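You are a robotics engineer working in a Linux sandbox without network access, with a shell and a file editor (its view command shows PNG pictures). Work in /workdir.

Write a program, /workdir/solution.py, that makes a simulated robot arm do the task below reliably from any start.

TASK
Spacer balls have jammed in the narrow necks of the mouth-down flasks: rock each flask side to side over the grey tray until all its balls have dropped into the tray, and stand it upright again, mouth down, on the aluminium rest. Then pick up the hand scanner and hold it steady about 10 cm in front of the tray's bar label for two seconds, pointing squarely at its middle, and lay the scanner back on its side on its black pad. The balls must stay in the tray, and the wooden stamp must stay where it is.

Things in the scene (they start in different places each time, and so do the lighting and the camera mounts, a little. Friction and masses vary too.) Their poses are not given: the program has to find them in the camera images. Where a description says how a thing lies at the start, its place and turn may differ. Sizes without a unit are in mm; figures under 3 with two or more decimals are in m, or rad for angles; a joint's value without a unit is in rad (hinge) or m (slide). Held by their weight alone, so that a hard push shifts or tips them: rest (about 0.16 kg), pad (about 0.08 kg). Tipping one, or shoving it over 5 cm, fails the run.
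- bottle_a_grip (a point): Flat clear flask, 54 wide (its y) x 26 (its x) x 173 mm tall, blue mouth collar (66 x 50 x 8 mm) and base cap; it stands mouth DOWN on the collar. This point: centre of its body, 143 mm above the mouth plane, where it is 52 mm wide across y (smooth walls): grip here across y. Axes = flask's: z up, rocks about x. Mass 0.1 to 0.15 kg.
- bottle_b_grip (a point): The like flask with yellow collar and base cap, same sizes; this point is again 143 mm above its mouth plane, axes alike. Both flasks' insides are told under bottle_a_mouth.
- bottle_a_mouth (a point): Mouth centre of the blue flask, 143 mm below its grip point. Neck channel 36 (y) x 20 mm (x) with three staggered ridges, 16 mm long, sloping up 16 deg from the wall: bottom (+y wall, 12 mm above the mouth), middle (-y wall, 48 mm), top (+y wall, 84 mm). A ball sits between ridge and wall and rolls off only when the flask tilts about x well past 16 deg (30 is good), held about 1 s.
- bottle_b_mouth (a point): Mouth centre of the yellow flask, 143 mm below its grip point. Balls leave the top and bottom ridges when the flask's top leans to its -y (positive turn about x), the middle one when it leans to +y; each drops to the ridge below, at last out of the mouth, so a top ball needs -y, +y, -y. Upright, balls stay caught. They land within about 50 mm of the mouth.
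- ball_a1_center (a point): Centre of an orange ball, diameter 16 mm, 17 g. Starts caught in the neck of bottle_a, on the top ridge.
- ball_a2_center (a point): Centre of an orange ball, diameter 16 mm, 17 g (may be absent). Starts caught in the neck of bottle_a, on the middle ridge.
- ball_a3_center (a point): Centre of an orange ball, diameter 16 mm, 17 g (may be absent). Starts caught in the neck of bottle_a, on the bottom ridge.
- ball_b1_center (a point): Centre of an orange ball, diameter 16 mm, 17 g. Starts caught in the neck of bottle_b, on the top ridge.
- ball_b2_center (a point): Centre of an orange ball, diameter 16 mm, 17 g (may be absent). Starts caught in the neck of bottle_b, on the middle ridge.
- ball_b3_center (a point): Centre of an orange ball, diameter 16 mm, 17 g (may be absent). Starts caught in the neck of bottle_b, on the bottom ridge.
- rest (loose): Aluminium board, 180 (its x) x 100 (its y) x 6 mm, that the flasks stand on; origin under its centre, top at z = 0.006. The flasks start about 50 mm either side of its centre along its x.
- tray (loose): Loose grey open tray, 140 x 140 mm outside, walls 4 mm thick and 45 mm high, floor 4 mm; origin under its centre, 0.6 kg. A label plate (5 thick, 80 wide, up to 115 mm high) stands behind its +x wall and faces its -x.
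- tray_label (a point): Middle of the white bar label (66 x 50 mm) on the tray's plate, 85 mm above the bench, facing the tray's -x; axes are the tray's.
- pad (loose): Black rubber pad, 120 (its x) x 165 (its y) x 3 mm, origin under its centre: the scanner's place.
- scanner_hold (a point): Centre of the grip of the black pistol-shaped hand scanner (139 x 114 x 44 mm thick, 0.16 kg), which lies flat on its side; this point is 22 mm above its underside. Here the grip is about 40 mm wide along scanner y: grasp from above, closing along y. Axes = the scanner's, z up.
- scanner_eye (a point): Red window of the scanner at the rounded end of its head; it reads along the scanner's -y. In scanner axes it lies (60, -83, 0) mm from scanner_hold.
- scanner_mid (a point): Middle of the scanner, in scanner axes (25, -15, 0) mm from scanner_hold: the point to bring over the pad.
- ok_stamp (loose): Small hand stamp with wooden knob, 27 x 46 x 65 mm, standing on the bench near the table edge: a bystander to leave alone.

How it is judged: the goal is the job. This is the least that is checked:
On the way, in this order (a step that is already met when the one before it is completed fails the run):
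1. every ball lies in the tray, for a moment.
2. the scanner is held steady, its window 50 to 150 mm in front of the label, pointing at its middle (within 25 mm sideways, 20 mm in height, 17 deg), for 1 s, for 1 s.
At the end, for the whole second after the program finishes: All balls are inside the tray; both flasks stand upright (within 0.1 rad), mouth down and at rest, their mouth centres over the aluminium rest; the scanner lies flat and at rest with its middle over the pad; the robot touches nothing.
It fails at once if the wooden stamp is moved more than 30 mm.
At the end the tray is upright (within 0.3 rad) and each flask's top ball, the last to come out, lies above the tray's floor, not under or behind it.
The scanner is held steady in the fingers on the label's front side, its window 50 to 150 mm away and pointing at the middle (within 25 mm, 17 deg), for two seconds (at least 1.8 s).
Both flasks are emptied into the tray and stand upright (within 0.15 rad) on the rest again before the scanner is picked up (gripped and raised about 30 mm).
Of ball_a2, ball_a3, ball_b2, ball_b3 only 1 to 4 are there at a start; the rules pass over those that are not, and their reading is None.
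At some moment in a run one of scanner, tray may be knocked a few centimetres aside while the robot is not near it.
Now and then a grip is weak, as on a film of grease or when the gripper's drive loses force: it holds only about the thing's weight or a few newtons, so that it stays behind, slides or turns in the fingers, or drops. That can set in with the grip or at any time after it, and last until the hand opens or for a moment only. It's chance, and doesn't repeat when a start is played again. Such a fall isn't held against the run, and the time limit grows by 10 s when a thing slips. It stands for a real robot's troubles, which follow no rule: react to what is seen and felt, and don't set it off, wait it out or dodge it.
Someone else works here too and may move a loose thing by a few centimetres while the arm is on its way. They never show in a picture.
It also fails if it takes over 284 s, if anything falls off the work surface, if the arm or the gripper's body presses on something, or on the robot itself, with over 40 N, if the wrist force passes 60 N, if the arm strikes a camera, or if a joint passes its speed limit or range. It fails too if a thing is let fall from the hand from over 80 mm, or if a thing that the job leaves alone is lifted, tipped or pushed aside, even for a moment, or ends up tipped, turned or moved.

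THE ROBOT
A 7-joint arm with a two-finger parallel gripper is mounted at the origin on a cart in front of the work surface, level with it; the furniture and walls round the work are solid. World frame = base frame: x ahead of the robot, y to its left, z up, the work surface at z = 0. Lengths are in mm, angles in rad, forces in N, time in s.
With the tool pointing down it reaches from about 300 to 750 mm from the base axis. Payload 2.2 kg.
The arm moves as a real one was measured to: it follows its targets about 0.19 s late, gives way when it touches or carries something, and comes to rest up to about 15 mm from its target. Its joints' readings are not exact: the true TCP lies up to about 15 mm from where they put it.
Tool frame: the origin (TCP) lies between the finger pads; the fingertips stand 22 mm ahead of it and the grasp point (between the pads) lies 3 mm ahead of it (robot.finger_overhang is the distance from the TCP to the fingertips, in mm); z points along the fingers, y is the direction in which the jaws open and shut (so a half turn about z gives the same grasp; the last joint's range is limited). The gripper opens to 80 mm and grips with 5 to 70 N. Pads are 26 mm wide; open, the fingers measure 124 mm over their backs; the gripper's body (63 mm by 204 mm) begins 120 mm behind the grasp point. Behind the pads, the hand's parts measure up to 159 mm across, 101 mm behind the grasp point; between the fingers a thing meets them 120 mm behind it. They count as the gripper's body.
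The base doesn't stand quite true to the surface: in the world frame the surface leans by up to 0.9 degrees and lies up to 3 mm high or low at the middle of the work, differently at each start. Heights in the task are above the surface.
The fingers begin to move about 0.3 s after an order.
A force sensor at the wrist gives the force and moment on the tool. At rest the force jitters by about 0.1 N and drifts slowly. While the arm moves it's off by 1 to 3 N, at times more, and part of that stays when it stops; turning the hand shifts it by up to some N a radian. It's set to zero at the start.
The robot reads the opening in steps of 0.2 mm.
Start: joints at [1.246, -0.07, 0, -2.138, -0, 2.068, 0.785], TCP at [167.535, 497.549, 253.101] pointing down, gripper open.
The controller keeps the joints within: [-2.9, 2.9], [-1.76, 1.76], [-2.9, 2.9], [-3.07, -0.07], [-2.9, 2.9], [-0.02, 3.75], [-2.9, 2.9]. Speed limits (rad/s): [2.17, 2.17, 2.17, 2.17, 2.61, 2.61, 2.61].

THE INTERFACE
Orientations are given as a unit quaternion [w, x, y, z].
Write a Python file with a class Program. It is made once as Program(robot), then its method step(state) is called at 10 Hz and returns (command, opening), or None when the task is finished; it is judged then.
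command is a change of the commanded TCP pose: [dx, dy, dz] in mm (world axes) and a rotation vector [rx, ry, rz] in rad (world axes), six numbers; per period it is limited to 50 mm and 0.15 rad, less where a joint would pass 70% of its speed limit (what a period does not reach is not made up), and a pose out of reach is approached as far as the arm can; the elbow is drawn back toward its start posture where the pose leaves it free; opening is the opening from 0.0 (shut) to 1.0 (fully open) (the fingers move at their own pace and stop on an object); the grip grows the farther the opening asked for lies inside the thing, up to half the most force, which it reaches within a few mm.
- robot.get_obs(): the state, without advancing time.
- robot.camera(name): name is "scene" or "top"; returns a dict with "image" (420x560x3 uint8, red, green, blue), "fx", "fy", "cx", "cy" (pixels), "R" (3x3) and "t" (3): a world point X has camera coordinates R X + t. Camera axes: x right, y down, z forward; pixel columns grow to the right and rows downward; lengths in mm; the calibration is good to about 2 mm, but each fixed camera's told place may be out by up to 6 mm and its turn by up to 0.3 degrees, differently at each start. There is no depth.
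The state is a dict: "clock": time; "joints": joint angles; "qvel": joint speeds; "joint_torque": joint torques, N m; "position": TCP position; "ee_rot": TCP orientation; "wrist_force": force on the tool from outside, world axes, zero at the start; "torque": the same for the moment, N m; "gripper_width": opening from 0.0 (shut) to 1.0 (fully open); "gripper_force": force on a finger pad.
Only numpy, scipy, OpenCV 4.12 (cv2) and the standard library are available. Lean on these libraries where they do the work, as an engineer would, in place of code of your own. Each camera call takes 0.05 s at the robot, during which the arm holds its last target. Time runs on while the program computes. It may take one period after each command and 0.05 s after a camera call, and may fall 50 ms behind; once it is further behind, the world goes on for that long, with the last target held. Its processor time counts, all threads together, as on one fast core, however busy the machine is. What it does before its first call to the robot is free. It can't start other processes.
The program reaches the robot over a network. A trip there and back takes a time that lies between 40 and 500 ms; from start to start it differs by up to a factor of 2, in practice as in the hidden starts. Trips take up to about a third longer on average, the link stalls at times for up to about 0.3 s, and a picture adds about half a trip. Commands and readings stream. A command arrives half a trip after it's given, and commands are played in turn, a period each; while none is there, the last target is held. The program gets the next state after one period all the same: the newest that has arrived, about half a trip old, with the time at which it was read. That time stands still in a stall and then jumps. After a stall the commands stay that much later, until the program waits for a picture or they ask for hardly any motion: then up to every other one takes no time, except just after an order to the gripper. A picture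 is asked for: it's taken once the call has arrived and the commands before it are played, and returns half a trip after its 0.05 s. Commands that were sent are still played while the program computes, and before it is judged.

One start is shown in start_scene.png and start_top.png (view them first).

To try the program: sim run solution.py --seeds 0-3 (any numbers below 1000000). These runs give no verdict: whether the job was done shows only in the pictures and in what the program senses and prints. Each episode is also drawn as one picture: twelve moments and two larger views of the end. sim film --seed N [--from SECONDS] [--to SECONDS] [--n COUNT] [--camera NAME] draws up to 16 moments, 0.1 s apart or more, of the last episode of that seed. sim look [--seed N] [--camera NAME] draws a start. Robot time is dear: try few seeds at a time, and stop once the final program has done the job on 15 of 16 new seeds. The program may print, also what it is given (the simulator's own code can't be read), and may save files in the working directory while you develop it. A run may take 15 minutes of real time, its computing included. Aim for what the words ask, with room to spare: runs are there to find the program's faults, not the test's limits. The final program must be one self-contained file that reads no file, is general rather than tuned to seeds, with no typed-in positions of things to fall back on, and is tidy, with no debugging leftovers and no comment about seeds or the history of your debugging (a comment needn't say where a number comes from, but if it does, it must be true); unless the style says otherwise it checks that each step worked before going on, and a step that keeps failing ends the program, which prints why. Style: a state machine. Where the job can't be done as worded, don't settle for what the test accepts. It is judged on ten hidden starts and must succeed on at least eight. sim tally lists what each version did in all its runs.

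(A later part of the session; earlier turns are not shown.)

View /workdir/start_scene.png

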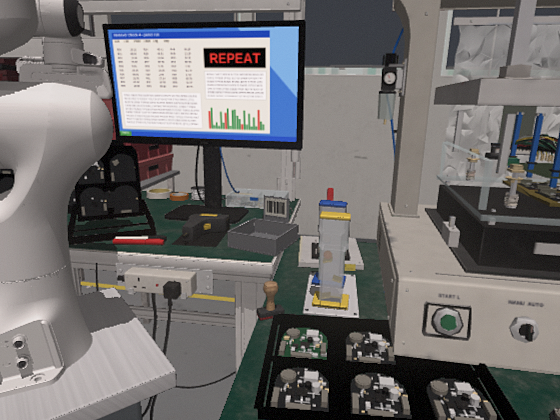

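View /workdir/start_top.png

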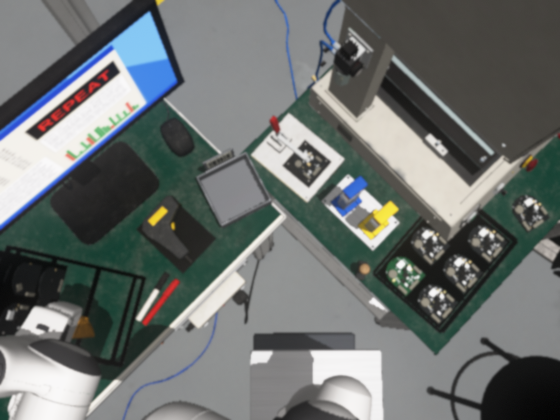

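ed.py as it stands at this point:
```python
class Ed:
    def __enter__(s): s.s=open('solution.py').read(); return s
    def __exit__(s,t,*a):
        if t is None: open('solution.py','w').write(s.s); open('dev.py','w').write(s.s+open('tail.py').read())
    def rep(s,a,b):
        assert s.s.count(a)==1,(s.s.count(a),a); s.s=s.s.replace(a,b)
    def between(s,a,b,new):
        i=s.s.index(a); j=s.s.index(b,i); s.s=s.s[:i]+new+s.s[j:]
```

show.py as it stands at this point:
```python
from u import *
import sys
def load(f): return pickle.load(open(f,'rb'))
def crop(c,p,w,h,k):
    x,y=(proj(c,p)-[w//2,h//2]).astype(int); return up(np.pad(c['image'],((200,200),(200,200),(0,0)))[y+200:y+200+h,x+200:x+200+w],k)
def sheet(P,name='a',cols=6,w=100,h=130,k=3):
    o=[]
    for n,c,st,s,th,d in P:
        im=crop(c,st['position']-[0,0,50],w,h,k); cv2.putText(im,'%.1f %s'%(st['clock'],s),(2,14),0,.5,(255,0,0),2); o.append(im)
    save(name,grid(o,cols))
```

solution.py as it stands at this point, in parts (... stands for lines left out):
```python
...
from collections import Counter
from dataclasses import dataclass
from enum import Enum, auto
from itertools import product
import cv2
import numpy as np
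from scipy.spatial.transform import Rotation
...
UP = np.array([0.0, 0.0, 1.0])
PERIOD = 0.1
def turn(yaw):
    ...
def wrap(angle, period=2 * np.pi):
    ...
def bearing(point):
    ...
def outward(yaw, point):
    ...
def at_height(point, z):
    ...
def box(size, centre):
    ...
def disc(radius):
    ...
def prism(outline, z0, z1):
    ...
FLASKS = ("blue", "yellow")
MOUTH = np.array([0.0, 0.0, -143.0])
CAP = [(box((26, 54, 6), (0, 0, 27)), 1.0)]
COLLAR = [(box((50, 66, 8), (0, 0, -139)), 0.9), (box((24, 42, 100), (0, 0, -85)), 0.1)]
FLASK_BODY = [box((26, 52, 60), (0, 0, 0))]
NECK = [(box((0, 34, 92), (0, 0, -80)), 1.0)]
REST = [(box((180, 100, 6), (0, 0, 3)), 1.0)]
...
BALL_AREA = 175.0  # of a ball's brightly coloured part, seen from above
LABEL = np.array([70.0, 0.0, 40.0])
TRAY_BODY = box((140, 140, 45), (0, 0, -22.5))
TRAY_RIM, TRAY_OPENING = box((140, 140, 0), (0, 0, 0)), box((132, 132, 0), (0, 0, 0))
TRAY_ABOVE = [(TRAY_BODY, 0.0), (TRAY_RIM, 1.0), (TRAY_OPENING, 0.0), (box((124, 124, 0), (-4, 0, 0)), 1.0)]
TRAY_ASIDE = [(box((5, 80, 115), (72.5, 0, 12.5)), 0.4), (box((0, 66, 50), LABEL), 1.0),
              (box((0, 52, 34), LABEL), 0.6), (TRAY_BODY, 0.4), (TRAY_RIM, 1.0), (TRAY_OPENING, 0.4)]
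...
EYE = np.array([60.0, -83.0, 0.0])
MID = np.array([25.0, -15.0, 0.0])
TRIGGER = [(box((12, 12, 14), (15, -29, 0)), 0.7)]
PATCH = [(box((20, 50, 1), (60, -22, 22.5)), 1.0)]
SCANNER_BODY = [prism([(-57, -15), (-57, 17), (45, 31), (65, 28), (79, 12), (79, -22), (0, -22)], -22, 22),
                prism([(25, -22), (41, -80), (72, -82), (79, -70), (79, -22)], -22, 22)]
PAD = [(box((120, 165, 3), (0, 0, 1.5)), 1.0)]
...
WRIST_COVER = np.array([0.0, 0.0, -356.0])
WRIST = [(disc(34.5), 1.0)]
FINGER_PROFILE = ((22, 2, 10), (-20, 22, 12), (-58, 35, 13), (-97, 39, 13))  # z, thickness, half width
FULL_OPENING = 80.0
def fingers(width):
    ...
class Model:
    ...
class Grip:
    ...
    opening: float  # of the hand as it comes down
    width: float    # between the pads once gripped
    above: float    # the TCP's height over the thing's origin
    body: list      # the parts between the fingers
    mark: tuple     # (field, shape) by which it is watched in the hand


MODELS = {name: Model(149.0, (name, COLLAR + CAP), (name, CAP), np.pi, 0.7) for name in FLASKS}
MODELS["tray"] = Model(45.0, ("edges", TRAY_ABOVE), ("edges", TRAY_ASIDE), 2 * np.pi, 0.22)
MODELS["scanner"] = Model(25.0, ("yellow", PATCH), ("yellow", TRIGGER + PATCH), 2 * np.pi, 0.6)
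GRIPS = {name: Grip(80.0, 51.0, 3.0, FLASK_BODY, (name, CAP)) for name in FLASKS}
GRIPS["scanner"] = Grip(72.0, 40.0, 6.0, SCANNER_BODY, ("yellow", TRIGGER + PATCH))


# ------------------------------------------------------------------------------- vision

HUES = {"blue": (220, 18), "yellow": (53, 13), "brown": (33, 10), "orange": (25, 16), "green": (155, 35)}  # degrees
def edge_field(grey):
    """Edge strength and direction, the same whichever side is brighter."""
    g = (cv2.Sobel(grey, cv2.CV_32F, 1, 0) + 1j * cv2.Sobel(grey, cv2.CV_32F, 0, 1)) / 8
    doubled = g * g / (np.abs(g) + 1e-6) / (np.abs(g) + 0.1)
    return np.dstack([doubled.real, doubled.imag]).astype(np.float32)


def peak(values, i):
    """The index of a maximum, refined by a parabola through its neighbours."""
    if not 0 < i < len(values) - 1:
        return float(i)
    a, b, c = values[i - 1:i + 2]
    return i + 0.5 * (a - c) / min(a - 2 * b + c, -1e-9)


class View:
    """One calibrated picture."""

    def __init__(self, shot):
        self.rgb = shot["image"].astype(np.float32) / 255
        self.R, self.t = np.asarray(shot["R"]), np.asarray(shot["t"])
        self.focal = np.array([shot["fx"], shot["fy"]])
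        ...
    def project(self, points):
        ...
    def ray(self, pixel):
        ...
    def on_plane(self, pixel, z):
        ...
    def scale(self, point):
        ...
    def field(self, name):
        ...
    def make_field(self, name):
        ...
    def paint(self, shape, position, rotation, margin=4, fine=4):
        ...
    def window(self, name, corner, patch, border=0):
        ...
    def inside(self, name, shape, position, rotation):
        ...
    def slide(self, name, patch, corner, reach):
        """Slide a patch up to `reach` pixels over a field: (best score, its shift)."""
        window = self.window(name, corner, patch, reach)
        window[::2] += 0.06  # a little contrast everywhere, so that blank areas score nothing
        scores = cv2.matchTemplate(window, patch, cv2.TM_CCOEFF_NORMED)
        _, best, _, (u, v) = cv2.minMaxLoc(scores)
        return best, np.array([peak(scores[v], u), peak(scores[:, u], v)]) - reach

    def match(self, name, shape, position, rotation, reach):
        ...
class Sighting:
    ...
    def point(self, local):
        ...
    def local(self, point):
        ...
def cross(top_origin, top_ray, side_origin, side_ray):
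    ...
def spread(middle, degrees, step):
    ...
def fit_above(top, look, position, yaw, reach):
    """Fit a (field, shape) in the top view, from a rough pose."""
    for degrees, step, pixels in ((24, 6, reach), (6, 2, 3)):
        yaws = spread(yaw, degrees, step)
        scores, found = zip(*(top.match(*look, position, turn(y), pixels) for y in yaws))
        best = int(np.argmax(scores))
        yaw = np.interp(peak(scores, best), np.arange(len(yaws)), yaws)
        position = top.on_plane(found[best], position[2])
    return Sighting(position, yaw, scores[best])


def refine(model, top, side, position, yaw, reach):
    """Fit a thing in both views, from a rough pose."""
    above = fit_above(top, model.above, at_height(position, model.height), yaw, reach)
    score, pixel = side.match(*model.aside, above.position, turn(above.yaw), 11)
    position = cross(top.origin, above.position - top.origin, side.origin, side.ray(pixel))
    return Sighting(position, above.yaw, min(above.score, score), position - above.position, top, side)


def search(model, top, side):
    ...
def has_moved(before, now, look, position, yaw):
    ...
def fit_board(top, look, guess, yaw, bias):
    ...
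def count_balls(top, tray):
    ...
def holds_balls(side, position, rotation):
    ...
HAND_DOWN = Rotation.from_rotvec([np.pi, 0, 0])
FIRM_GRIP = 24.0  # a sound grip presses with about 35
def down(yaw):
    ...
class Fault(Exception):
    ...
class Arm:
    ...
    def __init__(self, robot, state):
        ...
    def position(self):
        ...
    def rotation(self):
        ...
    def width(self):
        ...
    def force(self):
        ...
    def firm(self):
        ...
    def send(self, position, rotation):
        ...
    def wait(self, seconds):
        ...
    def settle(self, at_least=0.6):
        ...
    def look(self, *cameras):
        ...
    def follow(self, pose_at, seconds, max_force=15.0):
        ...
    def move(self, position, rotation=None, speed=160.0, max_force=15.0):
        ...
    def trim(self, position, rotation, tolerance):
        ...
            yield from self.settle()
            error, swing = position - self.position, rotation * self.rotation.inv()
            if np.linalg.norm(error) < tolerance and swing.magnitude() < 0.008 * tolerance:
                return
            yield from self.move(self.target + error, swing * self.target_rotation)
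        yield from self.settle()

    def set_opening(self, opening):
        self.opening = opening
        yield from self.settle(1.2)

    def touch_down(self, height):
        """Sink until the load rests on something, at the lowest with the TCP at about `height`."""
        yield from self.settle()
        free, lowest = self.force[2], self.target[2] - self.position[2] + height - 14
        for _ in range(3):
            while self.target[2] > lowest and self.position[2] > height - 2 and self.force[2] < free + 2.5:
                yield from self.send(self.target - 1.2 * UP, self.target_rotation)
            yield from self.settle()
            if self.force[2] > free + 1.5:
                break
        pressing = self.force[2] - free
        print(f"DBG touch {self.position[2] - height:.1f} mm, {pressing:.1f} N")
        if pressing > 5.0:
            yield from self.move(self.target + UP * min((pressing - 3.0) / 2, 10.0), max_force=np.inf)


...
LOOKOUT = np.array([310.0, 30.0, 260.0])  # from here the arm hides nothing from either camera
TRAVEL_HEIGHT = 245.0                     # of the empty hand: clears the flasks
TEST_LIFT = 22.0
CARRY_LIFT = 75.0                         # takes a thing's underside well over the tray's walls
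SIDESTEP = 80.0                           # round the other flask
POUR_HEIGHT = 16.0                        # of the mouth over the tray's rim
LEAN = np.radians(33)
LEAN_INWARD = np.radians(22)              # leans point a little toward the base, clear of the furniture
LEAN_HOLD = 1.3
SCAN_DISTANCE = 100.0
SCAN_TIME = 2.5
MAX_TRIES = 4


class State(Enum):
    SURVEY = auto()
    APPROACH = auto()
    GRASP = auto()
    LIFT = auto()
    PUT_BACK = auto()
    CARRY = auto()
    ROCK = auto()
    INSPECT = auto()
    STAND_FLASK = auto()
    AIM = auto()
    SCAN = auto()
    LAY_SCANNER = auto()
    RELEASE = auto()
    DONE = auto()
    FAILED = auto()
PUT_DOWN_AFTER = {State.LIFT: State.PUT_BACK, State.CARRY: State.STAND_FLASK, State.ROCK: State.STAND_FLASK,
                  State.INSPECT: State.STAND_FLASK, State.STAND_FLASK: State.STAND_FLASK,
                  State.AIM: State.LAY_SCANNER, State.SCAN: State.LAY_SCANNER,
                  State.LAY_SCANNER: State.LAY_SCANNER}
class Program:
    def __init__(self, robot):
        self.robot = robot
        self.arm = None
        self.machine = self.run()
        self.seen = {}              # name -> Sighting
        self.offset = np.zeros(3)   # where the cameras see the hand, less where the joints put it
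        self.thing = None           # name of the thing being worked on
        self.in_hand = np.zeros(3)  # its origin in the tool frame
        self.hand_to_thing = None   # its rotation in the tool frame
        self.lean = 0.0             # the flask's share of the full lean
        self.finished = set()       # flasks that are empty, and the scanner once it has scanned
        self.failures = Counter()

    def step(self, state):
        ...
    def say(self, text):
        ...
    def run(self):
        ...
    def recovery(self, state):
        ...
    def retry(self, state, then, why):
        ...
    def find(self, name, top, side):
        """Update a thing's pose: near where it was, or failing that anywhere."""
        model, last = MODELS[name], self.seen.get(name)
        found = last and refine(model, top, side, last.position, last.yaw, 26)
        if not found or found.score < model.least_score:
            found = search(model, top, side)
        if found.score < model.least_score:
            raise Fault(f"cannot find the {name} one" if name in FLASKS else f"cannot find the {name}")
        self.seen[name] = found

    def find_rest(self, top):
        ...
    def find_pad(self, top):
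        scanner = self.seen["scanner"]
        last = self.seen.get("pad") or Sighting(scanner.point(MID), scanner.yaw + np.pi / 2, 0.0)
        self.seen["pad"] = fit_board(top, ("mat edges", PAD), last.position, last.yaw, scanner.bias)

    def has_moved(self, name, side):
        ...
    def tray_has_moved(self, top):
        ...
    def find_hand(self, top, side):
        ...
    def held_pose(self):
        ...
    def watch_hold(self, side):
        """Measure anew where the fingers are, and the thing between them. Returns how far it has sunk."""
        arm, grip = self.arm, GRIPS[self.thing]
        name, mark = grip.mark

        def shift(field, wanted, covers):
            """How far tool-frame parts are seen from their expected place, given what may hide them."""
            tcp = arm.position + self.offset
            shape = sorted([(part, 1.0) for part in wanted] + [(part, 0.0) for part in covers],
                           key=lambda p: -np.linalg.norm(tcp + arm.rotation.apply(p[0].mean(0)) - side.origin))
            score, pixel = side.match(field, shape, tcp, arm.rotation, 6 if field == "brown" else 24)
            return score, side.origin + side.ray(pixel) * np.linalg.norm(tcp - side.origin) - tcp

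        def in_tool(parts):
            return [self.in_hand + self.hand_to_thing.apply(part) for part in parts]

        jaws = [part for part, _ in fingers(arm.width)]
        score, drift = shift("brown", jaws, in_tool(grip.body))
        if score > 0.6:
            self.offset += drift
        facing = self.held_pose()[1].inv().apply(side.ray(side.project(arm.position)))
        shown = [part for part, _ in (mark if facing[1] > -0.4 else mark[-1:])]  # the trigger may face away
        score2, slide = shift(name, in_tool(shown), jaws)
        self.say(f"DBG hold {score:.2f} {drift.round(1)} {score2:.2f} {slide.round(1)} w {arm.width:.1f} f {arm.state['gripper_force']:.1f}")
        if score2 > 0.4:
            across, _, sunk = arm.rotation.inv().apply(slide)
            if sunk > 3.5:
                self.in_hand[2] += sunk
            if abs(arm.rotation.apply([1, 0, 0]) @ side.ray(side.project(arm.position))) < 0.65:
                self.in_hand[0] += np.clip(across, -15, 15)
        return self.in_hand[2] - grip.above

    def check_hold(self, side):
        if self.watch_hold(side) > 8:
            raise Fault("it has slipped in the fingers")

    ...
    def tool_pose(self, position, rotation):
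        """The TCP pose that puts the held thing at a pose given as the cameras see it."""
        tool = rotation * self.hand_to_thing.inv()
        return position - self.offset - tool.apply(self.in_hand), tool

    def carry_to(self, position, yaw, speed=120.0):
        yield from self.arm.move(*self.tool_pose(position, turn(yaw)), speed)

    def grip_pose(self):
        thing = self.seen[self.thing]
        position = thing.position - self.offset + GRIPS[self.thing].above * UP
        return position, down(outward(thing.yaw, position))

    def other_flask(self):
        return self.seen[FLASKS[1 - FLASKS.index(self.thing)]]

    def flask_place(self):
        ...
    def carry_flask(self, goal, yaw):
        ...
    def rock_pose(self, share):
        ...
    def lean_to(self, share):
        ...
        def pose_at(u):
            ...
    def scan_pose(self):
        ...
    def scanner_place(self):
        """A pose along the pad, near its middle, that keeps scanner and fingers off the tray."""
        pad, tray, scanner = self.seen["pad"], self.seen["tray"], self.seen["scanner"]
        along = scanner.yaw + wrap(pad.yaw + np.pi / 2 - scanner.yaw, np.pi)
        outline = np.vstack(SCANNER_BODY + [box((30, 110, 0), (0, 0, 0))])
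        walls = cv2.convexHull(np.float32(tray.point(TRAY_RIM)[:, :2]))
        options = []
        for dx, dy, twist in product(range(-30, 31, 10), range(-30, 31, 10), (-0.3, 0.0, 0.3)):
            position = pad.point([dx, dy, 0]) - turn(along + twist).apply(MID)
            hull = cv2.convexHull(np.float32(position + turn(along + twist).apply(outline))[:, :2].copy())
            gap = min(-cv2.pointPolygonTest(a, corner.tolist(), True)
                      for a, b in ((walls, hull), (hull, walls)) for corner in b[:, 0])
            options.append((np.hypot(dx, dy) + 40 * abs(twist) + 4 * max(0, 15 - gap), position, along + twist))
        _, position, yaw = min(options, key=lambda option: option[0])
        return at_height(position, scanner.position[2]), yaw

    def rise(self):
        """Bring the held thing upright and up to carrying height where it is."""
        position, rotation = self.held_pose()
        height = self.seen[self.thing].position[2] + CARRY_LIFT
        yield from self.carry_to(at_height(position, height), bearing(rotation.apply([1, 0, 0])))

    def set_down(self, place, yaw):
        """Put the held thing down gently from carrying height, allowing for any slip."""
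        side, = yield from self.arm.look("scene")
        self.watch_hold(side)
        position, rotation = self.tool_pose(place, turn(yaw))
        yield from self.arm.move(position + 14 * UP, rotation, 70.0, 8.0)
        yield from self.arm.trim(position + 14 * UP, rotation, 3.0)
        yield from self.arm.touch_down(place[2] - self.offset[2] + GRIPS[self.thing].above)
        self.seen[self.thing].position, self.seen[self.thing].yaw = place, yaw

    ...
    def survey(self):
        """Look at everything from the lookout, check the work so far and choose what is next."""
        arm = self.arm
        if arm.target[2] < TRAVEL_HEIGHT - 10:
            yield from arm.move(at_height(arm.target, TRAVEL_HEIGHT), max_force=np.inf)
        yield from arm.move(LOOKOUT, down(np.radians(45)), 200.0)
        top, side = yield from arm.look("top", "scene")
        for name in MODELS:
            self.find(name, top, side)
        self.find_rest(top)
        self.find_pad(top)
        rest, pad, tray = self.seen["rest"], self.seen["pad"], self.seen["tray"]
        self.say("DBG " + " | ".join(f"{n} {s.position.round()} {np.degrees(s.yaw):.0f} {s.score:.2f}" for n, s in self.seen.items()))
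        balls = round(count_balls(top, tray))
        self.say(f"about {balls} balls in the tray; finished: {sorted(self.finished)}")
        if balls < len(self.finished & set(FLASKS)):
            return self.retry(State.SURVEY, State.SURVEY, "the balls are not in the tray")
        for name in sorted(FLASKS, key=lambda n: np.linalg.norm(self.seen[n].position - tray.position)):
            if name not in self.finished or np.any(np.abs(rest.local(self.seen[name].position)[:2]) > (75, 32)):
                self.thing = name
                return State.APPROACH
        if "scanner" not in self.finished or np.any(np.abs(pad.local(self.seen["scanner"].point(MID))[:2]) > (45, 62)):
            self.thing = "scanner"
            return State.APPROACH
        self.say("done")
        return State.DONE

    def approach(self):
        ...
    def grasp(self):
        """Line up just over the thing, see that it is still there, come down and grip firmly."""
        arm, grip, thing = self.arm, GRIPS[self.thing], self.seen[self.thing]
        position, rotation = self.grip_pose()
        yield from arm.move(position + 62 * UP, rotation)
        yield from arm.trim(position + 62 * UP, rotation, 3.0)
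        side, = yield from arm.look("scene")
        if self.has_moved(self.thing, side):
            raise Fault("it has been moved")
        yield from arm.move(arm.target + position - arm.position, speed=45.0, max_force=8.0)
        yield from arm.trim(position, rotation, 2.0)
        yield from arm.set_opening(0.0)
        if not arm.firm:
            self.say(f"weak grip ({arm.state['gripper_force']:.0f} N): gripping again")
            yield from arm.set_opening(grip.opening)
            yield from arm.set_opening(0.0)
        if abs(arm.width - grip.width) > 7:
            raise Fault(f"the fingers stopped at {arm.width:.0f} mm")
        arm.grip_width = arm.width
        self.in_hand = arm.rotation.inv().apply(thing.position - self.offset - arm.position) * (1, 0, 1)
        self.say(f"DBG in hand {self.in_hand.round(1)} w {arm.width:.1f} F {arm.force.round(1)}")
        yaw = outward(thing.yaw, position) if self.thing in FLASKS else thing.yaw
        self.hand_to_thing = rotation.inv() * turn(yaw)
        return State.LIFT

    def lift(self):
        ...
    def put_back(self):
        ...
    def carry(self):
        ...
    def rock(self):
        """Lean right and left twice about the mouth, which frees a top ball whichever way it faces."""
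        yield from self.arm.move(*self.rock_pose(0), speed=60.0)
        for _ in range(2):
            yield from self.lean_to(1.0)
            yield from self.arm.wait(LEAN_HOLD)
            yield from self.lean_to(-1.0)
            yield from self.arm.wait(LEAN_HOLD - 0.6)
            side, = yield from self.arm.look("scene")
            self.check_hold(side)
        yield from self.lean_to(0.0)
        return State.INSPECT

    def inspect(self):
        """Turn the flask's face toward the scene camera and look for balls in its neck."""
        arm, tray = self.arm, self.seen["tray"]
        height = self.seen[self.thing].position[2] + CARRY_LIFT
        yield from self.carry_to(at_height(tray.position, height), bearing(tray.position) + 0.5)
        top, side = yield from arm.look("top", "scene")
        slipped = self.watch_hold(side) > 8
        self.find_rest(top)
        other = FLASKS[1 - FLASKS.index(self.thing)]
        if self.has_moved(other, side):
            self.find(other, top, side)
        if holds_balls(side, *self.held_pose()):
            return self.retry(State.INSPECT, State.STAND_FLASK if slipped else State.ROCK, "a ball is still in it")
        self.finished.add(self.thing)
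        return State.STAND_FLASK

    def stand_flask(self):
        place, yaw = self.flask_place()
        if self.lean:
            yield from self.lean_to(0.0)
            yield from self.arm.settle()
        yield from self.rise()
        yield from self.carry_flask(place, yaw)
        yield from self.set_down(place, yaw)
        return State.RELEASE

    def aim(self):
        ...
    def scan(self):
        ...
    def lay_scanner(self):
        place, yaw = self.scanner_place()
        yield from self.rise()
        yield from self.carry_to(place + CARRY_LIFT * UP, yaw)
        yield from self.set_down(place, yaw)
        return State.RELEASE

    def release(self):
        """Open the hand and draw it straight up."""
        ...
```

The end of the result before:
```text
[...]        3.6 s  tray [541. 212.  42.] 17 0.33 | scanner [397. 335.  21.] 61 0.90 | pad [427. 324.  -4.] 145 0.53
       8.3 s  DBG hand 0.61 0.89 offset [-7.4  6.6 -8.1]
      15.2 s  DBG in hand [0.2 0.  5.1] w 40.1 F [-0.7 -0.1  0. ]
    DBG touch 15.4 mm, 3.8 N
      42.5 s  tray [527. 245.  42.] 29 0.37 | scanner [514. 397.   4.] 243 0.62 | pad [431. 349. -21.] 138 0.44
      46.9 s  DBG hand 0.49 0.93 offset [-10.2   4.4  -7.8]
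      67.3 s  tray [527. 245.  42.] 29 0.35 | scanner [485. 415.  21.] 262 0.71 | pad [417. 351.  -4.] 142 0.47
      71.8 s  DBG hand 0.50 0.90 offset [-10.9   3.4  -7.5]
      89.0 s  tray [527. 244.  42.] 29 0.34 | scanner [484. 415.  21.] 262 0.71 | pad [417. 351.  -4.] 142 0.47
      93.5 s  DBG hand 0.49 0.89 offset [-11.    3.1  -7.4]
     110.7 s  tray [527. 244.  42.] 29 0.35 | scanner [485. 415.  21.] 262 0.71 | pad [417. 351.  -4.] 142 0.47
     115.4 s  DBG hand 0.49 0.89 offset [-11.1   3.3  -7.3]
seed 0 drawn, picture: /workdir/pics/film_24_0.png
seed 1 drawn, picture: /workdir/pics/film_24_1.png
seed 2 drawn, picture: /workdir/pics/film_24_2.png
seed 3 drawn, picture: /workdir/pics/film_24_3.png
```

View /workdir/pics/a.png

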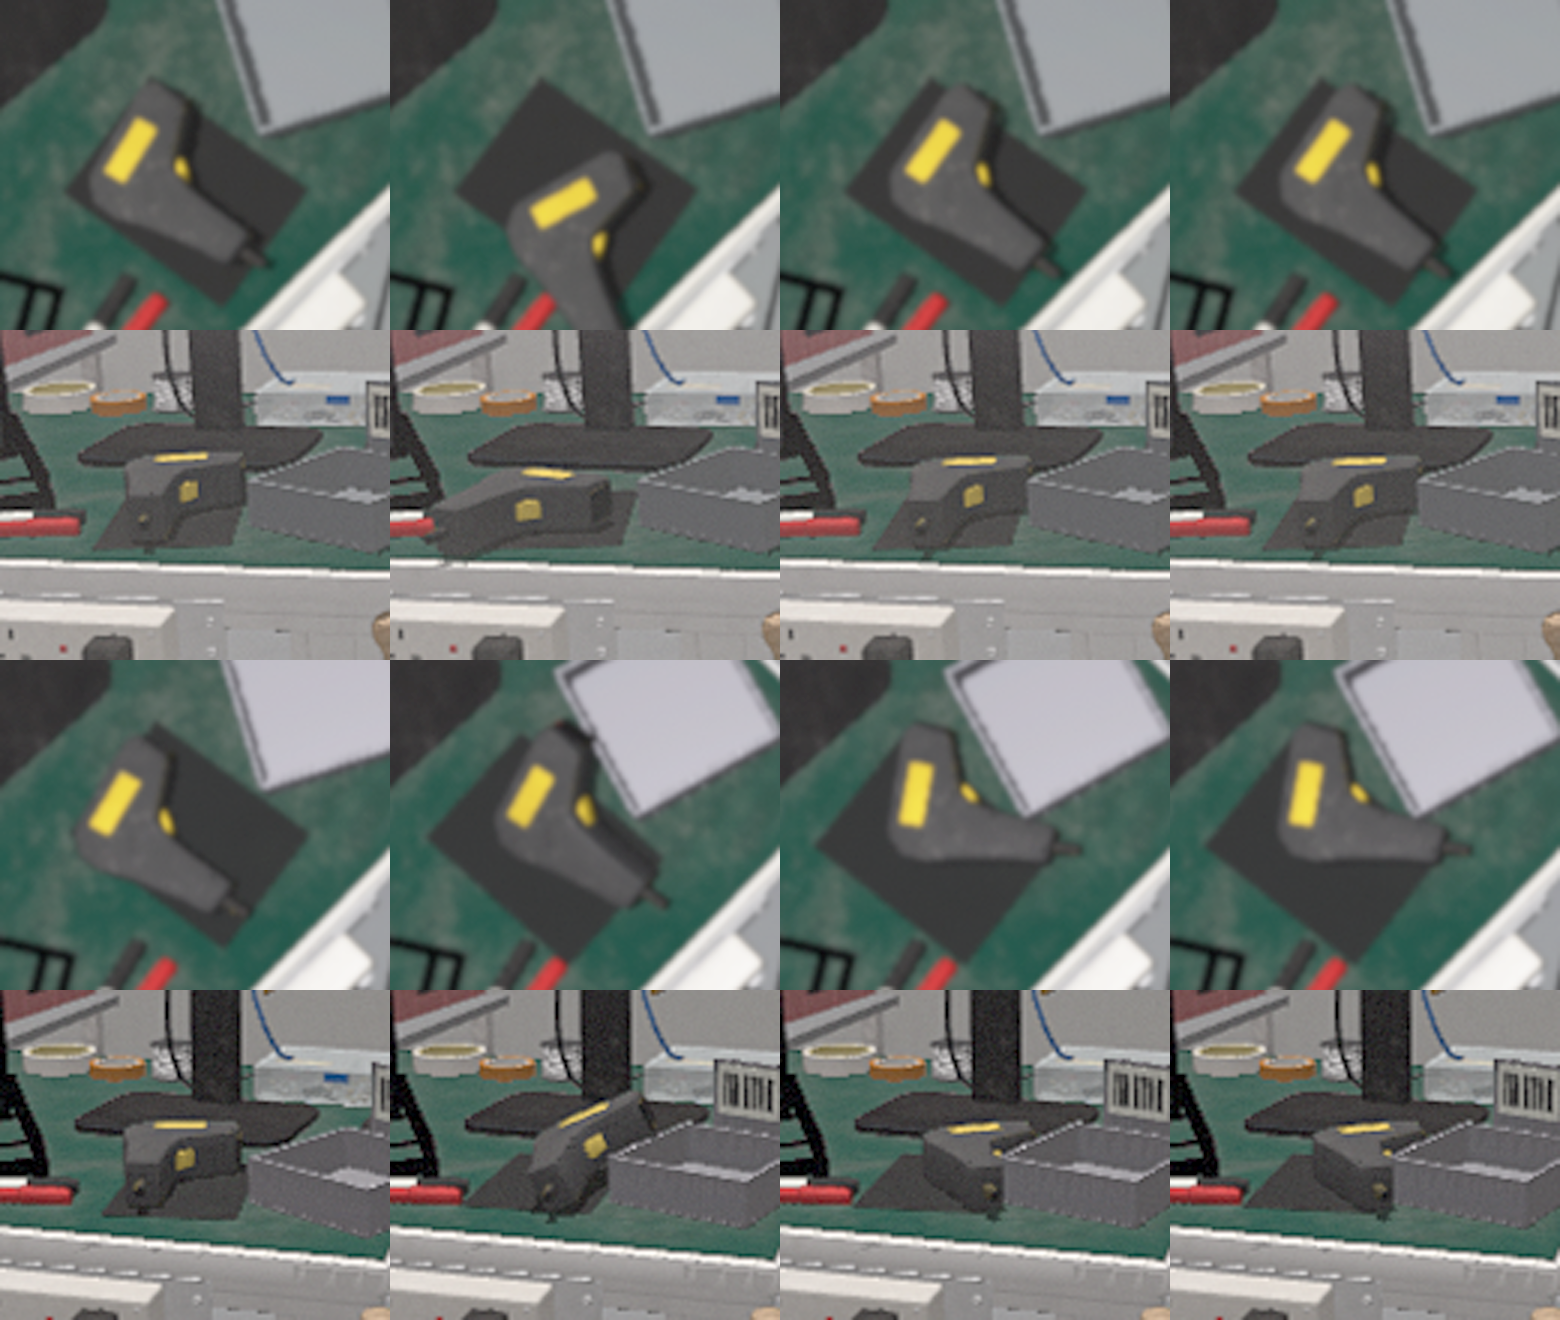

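```bash
cd /workdir; python3 - <<'E'
from ed import Ed
with Ed() as e:
    e.between("def peak(","class View",'''def peak(values, i):
    """The maximum at index i, refined by a parabola through its neighbours: (index, gain in value)."""
    if not 0 < i < len(values) - 1:
        return float(i), 0.0
    a, b, c = values[i - 1:i + 2]
    step = 0.5 * (a - c) / min(a - 2 * b + c, -1e-9)
    return i + step, 0.25 * (c - a) * step


''')
    e.rep("        return best, np.array([peak(scores[v], u), peak(scores[:, u], v)]) - reach","        place, gain = np.array([peak(scores[v], u), peak(scores[:, u], v)]).T\n        return best + gain.sum(), place - reach")
    e.rep("peak(scores, best), np","peak(scores, best)[0], np")
    e.rep('("yellow", PATCH), ("yellow", TRIGGER + PATCH), 2 * np.pi, 0.6)','("yellow", FAINT_TRIGGER + PATCH), ("yellow", TRIGGER + PATCH), 2 * np.pi, 0.72)')
    e.rep("PATCH = [","FAINT_TRIGGER = [(box((15, 9, 6), (16, -28, 7)), 0.6)]  # the body hides most of it from above\nPATCH = [")
    e.rep("min(above.score, score), position","np.sqrt(max(above.score, 0) * max(score, 0)),\n                    position")
    e.rep("2 * np.pi, 0.22)","2 * np.pi, 0.28)")
    e.rep("np.pi, 0.7) for","np.pi, 0.75) for")
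    e.between("        found = last and refine","        if found.score < model.least_score:\n            raise",'''        fits = [refine(model, top, side, last.position, last.yaw, 26)] if last else []
        if not fits or fits[0].score < max(model.least_score, 0.8 * last.score) or name == "scanner":
            fits.append(search(model, top, side))
        found = max(fits, key=lambda fit: fit.score)
''')
    e.rep("near where it was, or failing that anywhere.","near where it was, or anywhere if it may have turned or gone far.")
    e.rep("last.yaw, scanner.bias)",'last.yaw, self.seen["tray"].bias)')
    e.between("    def trim(","    def set_opening",'''    def ease_off(self, free):
        """Back up if the hand presses down on something; `free` is the force read in the air."""
        pressing = self.force[2] - free
        if pressing > 5.0:
            yield from self.move(self.target + UP * min((pressing - 3.0) / 2, 10.0), max_force=np.inf)
        return pressing > 5.0

    def trim(self, position, rotation, tolerance, free=np.inf):
        """Take out what the arm falls short of a pose by, unless something is in the way."""
        yield from self.settle()
        for _ in range(3):
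            error, swing = position - self.position, rotation * self.rotation.inv()
            if np.linalg.norm(error) < tolerance and swing.magnitude() < 0.008 * tolerance:
                break
            if self.force[2] - free > 4.0:
                break
            yield from self.move(self.target + error, swing * self.target_rotation)
            yield from self.settle()
        yield from self.ease_off(free)

''')
    e.rep("        return pressing > 5.0\n","")
    e.between("        pressing = self.force[2] - free\n        print","\n\n# ----",'''        print(f"DBG touch {self.position[2] - height:.1f} mm, {self.force[2] - free:.1f} N")
        yield from self.ease_off(free)
''')
    e.rep('''        yield from arm.move(arm.target + position - arm.position, speed=45.0, max_force=8.0)
        yield from arm.trim(position, rotation, 2.0)''','''        free = arm.force[2]
        yield from arm.move(arm.target + position - arm.position, speed=45.0, max_force=8.0)
        yield from arm.trim(position, rotation, 2.0, free)
        if arm.position[2] - position[2] > 12:
            raise Fault("the fingers cannot get down round it")''')
    e.rep('''        yield from self.arm.move(position + 14 * UP, rotation, 70.0, 8.0)
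        yield from self.arm.trim(position + 14 * UP, rotation, 3.0)''','''        free = self.arm.force[2]
        yield from self.arm.move(position + 14 * UP, rotation, 70.0, 8.0)
        yield from self.arm.trim(position + 14 * UP, rotation, 3.0, free)''')
    e.rep('''        side, = yield from self.arm.look("scene")
        self.watch_hold(side)
        position, rotation = self.tool_pose(place''','''        self.watch_hold(side)
        position, rotation = self.tool_pose(place''')
    e.rep("def set_down(self, place, yaw):","def set_down(self, place, yaw, side):")
    e.rep('''        yield from self.carry_flask(place, yaw)
        yield from self.set_down(place, yaw)''','''        yield from self.carry_flask(place, yaw)
        side, = yield from self.arm.look("scene")
        yield from self.set_down(place, yaw, side)''')
    e.rep('''        yield from self.carry_to(place + CARRY_LIFT * UP, yaw)
        yield from self.set_down(place, yaw)''','''        yield from self.carry_to(place + CARRY_LIFT * UP, yaw)
        top, side = yield from self.arm.look("top", "scene")
        if self.tray_has_moved(top):
            self.find("tray", top, side)
            return self.retry(State.LAY_SCANNER, State.LAY_SCANNER, "the tray has been moved")
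        yield from self.set_down(place, yaw, side)''')
    e.rep("        return at_height(position, scanner.position[2]), yaw","        return at_height(position, self.level(\"scanner\")), yaw")
    e.rep('''    def grip_pose(self):
        thing = self.seen[self.thing]
        position = thing.position - self.offset + GRIPS[self.thing].above * UP
''','''    def level(self, name):
        """The height of a thing's origin when it is in its place, going by the tray's."""
        return self.seen["tray"].position[2] - MODELS["tray"].height + MODELS[name].height

    def scanner_rise(self):
        """How far the scanner's head is propped up; nothing if it lies flat."""
        rise = self.seen["scanner"].position[2] - self.level("scanner")
        return rise if rise > 8 else 0.0

    def grip_pose(self):
        thing = self.seen[self.thing]
        handle_lower = self.scanner_rise() / 2 if self.thing == "scanner" else 0.0
        position = thing.position - self.offset + (GRIPS[self.thing].above - handle_lower) * UP
''')
    e.rep('''        if "scanner" not in self.finished or np.any(np.abs(pad.local(self.seen["scanner"].point(MID))[:2]) > (45, 62)):''','''        off_pad = np.any(np.abs(pad.local(self.seen["scanner"].point(MID))[:2]) > (45, 62))
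        if "scanner" not in self.finished or off_pad or self.scanner_rise():''')
    e.rep('''        self.in_hand = arm.rotation.inv().apply(thing.position - self.offset - arm.position) * (1, 0, 1)''','''        self.in_hand = arm.rotation.inv().apply(position - grip.above * UP - arm.position) * (1, 0, 1)''')
    e.rep("        if self.watch_hold(side) > 8:","        if self.watch_hold(side) > SLIP_LIMIT:")
    e.rep("self.watch_hold(side) > 8","self.watch_hold(side) > SLIP_LIMIT")
    e.rep("MAX_TRIES = 4","SLIP_LIMIT = 9.0\nMAX_TRIES = 4")
    e.rep("        return self.in_hand[2] - grip.above\n","        return self.in_hand[2] - self.gripped_at\n")
    e.rep('''        self.say(f"DBG in hand''','''        self.gripped_at = self.in_hand[2]
        self.say(f"DBG in hand''')
    e.rep("        self.hand_to_thing = None ","        self.gripped_at = 0.0       # in_hand's z when the fingers closed\n        self.hand_to_thing = None ")
E
cat > t5.py <<'E'
from show import *
from solution import *
for f in sorted(glob.glob('d/run*'))[-8:]:
    L,P=load(f);print(f)
    p=Program(None)
    for n,c,st,s,th,d in P:
        if n=='top': top=View(c);tt=st['clock'];continue
        if s=='survey' or (s in('aim','carry') and abs(st['clock']-tt)<.01 and st['position'][1]not in[0] and not 60<st['position'][1]<200):
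            v=View(c)
            if s!='survey': p.find('tray',top,v); t=p.seen['tray'];print('    ',s,t.position.round(),round(np.degrees(t.yaw)),round(t.score,2));continue
            for k in MODELS:p.find(k,top,v)
            p.find_pad(top); sc=p.seen['scanner']; fl=refine(MODELS['scanner'],top,v,sc.point([120,-44,0]),sc.yaw+np.pi,8)
            print(" | ".join(f"{n} {s.position.round()} {np.degrees(s.yaw):.1f} {s.score:.2f}" for n, s in p.seen.items()),round(fl.score,2),p.scanner_rise())
E
python3 t5.py; sim tally
```

```text
d/run_1799222634504736.pkl
blue [ 577. -120.  154.] 43.5 0.94 | yellow [ 502. -195.  155.] 33.9 0.91 | tray [549. 212.  52.] 16.9 0.48 | scanner [410. 362.  32.] 50.0 0.90 | pad [427. 339.   7.] 127.0 0.48 0.78 0.0
     carry [549. 212.  52.] 17 0.48
blue [ 566. -113.  154.] 43.2 0.94 | yellow [ 502. -195.  155.] 34.6 0.91 | tray [549. 213.  52.] 16.7 0.47 | scanner [404. 442.  32.] 16.8 0.87 | pad [427. 338.   7.] 127.0 0.51 0.72 0.0
     carry [549. 213.  52.] 17 0.47
blue [ 566. -113.  154.] 42.9 0.94 | yellow [ 493. -179.  155.] 43.0 0.92 | tray [549. 213.  52.] 16.7 0.47 | scanner [404. 442.  32.] 17.2 0.87 | pad [427. 338.   7.] 126.9 0.52 0.72 0.0
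     aim [549. 213.  52.] 17 0.47
     aim [549. 213.  52.] 17 0.47
     aim [549. 213.  52.] 17 0.47
     aim [549. 213.  52.] 17 0.47
d/run_1799222634947913.pkl
blue [517. -71. 146.] 46.5 0.95 | yellow [ 451. -147.  144.] 48.3 0.94 | tray [517. 183.  45.] 28.2 0.48 | scanner [386. 328.  27.] 36.7 0.92 | pad [404. 321.  -0.] 125.5 0.56 0.75 0.0
     carry [517. 183.  45.] 28 0.48
blue [506. -60. 146.] 46.2 0.95 | yellow [ 451. -147.  144.] 48.3 0.94 | tray [517. 183.  45.] 28.2 0.47 | scanner [324. 295.  26.] 40.7 0.92 | pad [404. 322.  -0.] 125.6 0.49 0.77 0.0
     carry [517. 183.  45.] 28 0.47
blue [506. -60. 146.] 47.5 0.95 | yellow [ 440. -134.  145.] 46.9 0.95 | tray [517. 183.  45.] 28.1 0.45 | scanner [324. 295.  26.] 40.3 0.91 | pad [404. 322.  -0.] 125.6 0.49 0.76 0.0
     aim [517. 183.  45.] 28 0.45
blue [506. -60. 146.] 47.0 0.95 | yellow [ 440. -134.  145.] 47.0 0.95 | tray [517. 183.  45.] 28.1 0.45 | scanner [377. 311.  26.] 38.3 0.92 | pad [404. 322.  -0.] 125.8 0.49 0.77 0.0
d/run_1799222635066628.pkl
blue [ 487. -164.  151.] 62.1 0.95 | yellow [ 550. -103.  151.] 40.1 0.92 | tray [534. 212.  46.] 14.0 0.46 | scanner [375. 366.  27.] 47.5 0.92 | pad [399. 342.   1.] 141.2 0.45 0.78 0.0
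     carry [533. 213.  46.] 14 0.46
     carry [514. 202.  46.] 14 0.45
     carry [488. 224.  47.] 16 0.44
blue [ 487. -164.  151.] 61.5 0.95 | yellow [549. -80. 151.] 51.3 0.91 | tray [488. 224.  47.] 15.4 0.45 | scanner [375. 366.  27.] 46.5 0.92 | pad [399. 342.   2.] 141.5 0.41 0.78 0.0
     carry [488. 224.  46.] 15 0.45
blue [ 483. -164.  151.] 51.0 0.95 | yellow [549. -81. 151.] 50.8 0.91 | tray [488. 224.  46.] 15.5 0.45 | scanner [375. 366.  27.] 46.1 0.92 | pad [399. 342.   1.] 141.5 0.41 0.78 0.0
     aim [488. 224.  46.] 15 0.44
blue [ 483. -164.  151.] 50.7 0.95 | yellow [549. -80. 151.] 50.9 0.91 | tray [488. 224.  46.] 15.4 0.44 | scanner [366. 332.  27.] 51.0 0.92 | pad [399. 338.   1.] 140.7 0.44 0.78 0.0
d/run_1799222635489083.pkl
blue [510. -72. 150.] 43.3 0.93 | yellow [ 442. -134.  152.] 46.4 0.91 | tray [546. 185.  45.] 36.3 0.49 | scanner [384. 349.  24.] 56.5 0.87 | pad [410. 333.  -0.] 137.9 0.42 0.78 0.0
     carry [549. 261.  46.] 39 0.43
blue [512. -62. 150.] 40.1 0.93 | yellow [ 442. -134.  152.] 46.3 0.92 | tray [561. 279.  44.] 37.8 0.49 | scanner [385. 348.  24.] 58.0 0.87 | pad [410. 333.  -1.] 137.5 0.42 0.78 0.0
     carry [561. 279.  44.] 38 0.49
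blue [512. -63. 150.] 40.6 0.93 | yellow [ 435. -128.  152.] 41.5 0.90 | tray [561. 279.  44.] 37.7 0.49 | scanner [384. 351.  24.] 55.0 0.87 | pad [410. 333.  -1.] 137.5 0.43 0.79 0.0
     carry [561. 279.  44.] 38 0.49
blue [512. -63. 150.] 40.5 0.93 | yellow [ 436. -125.  152.] 40.9 0.89 | tray [561. 279.  44.] 37.6 0.49 | scanner [384. 349.  24.] 57.0 0.87 | pad [410. 333.  -1.] 137.5 0.42 0.78 0.0
     aim [561. 279.  44.] 38 0.46
blue [512. -63. 150.] 41.2 0.93 | yellow [ 436. -125.  152.] 41.1 0.90 | tray [560. 279.  44.] 37.7 0.49 | scanner [364. 320.  24.] 49.6 0.88 | pad [408. 331.  -1.] 137.5 0.45 0.79 0.0
d/run_1799223275458814.pkl
blue [ 596. -132.  144.] 49.9 0.92 | yellow [ 511. -189.  143.] 43.4 0.95 | tray [543. 212.  45.] 24.9 0.45 | scanner [416. 350.  27.] 62.2 0.93 | pad [442. 338.   0.] 144.7 0.50 0.78 0.0
     aim [560. 205.  45.] 25 0.45
blue [ 596. -132.  143.] 50.4 0.92 | yellow [ 511. -188.  143.] 44.1 0.95 | tray [536. 234.  45.] 30.8 0.45 | scanner [414. 319.  27.] 55.4 0.94 | pad [438. 342.  -0.] 138.5 0.51 0.79 0.0
d/run_1799223275480452.pkl
blue [527. -73. 147.] 41.7 0.95 | yellow [ 464. -156.  147.] 30.2 0.95 | tray [532. 181.  41.] 22.8 0.46 | scanner [389. 343.  24.] 63.1 0.91 | pad [410. 327.  -4.] 145.0 0.47 0.76 0.0
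     aim [532. 180.  41.] 23 0.46
blue [528. -73. 147.] 41.6 0.95 | yellow [ 464. -156.  147.] 30.5 0.95 | tray [504. 229.  42.] 33.5 0.45 | scanner [379. 321.  23.] 52.4 0.92 | pad [404. 334.  -3.] 139.2 0.41 0.82 0.0
     aim [504. 228.  42.] 33 0.42
blue [527. -73. 147.] 41.6 0.95 | yellow [ 464. -156.  148.] 30.7 0.95 | tray [504. 228.  42.] 33.2 0.46 | scanner [374. 319.  23.] 51.4 0.92 | pad [402. 334.  -3.] 139.2 0.42 0.8 0.0
d/run_1799223275608745.pkl
blue [ 578. -134.  145.] 48.9 0.93 | yellow [ 503. -208.  144.] 53.5 0.93 | tray [541. 212.  42.] 16.6 0.48 | scanner [397. 335.  21.] 60.9 0.94 | pad [425. 326.  -3.] 144.4 0.53 0.8 0.0
     aim [534. 189.  42.] 17 0.47
blue [ 578. -134.  145.] 49.5 0.93 | yellow [ 503. -207.  144.] 51.4 0.94 | tray [527. 245.  42.] 28.7 0.46 | scanner [514. 396.   4.] 242.4 0.77 | pad [413. 352.  -3.] 138.0 0.44 0.71 0.0
blue [ 578. -134.  145.] 49.4 0.93 | yellow [ 503. -208.  144.] 52.0 0.94 | tray [527. 245.  42.] 28.8 0.46 | scanner [486. 415.  20.] 260.7 0.84 | pad [413. 352.  -3.] 141.3 0.47 0.83 0.0
blue [ 578. -134.  145.] 49.2 0.93 | yellow [ 502. -208.  144.] 52.4 0.94 | tray [527. 244.  42.] 28.8 0.46 | scanner [486. 415.  20.] 260.3 0.84 | pad [414. 352.  -3.] 141.6 0.47 0.84 0.0
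blue [ 578. -134.  145.] 49.3 0.93 | yellow [ 503. -208.  144.] 52.3 0.94 | tray [527. 244.  42.] 28.8 0.46 | scanner [486. 415.  20.] 260.0 0.84 | pad [414. 352.  -3.] 141.5 0.47 0.84 0.0
d/run_1799223275930031.pkl
blue [ 548. -120.  152.] 57.2 0.94 | yellow [ 473. -191.  151.] 42.9 0.96 | tray [541. 212.  53.] 17.3 0.47 | scanner [393. 320.  34.] 61.1 0.93 | pad [413. 324.   8.] 145.1 0.57 0.79 0.0
     aim [541. 211.  53.] 18 0.44
blue [ 548. -120.  152.] 57.6 0.94 | yellow [ 473. -191.  151.] 43.3 0.95 | tray [542. 213.  53.] 17.2 0.46 | scanner [336. 314.  33.] 30.3 0.92 | pad [412. 325.   8.] 145.0 0.48 0.78 0.0
     aim [542. 212.  53.] 17 0.46
blue [ 548. -120.  152.] 57.5 0.94 | yellow [ 473. -191.  152.] 42.9 0.96 | tray [542. 213.  52.] 17.3 0.47 | scanner [389. 305.  34.] 56.9 0.93 | pad [413. 324.   7.] 145.2 0.50 0.79 0.0
version 1, probe.py: 8 runs, on seeds 0-7; peak wrist force 0 N, highest fall 0 mm, largest shift of a thing to be left alone 0 mm
version 2, probe2.py: 2 runs, on seeds 0-1; peak wrist force 1 N, highest fall 0 mm, largest shift of a thing to be left alone 0 mm
version 3, dev.py: 2 runs, on seeds 0-1; peak wrist force 8 N, highest fall 46 mm, largest shift of a thing to be left alone 0 mm
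version 4, dev.py: 4 runs, on seeds 2-5; peak wrist force 6 N, highest fall 53 mm, largest shift of a thing to be left alone 0 mm
version 5, dev.py: 4 runs, on seeds 6-9; peak wrist force 6 N, highest fall 55 mm, largest shift of a thing to be left alone 0 mm
version 6, dev2.py: 4 runs, on seeds 0-3; peak wrist force 26 N, highest fall 4 mm, largest shift of a thing to be left alone 0 mm
The program as it stands hasn't run.
```

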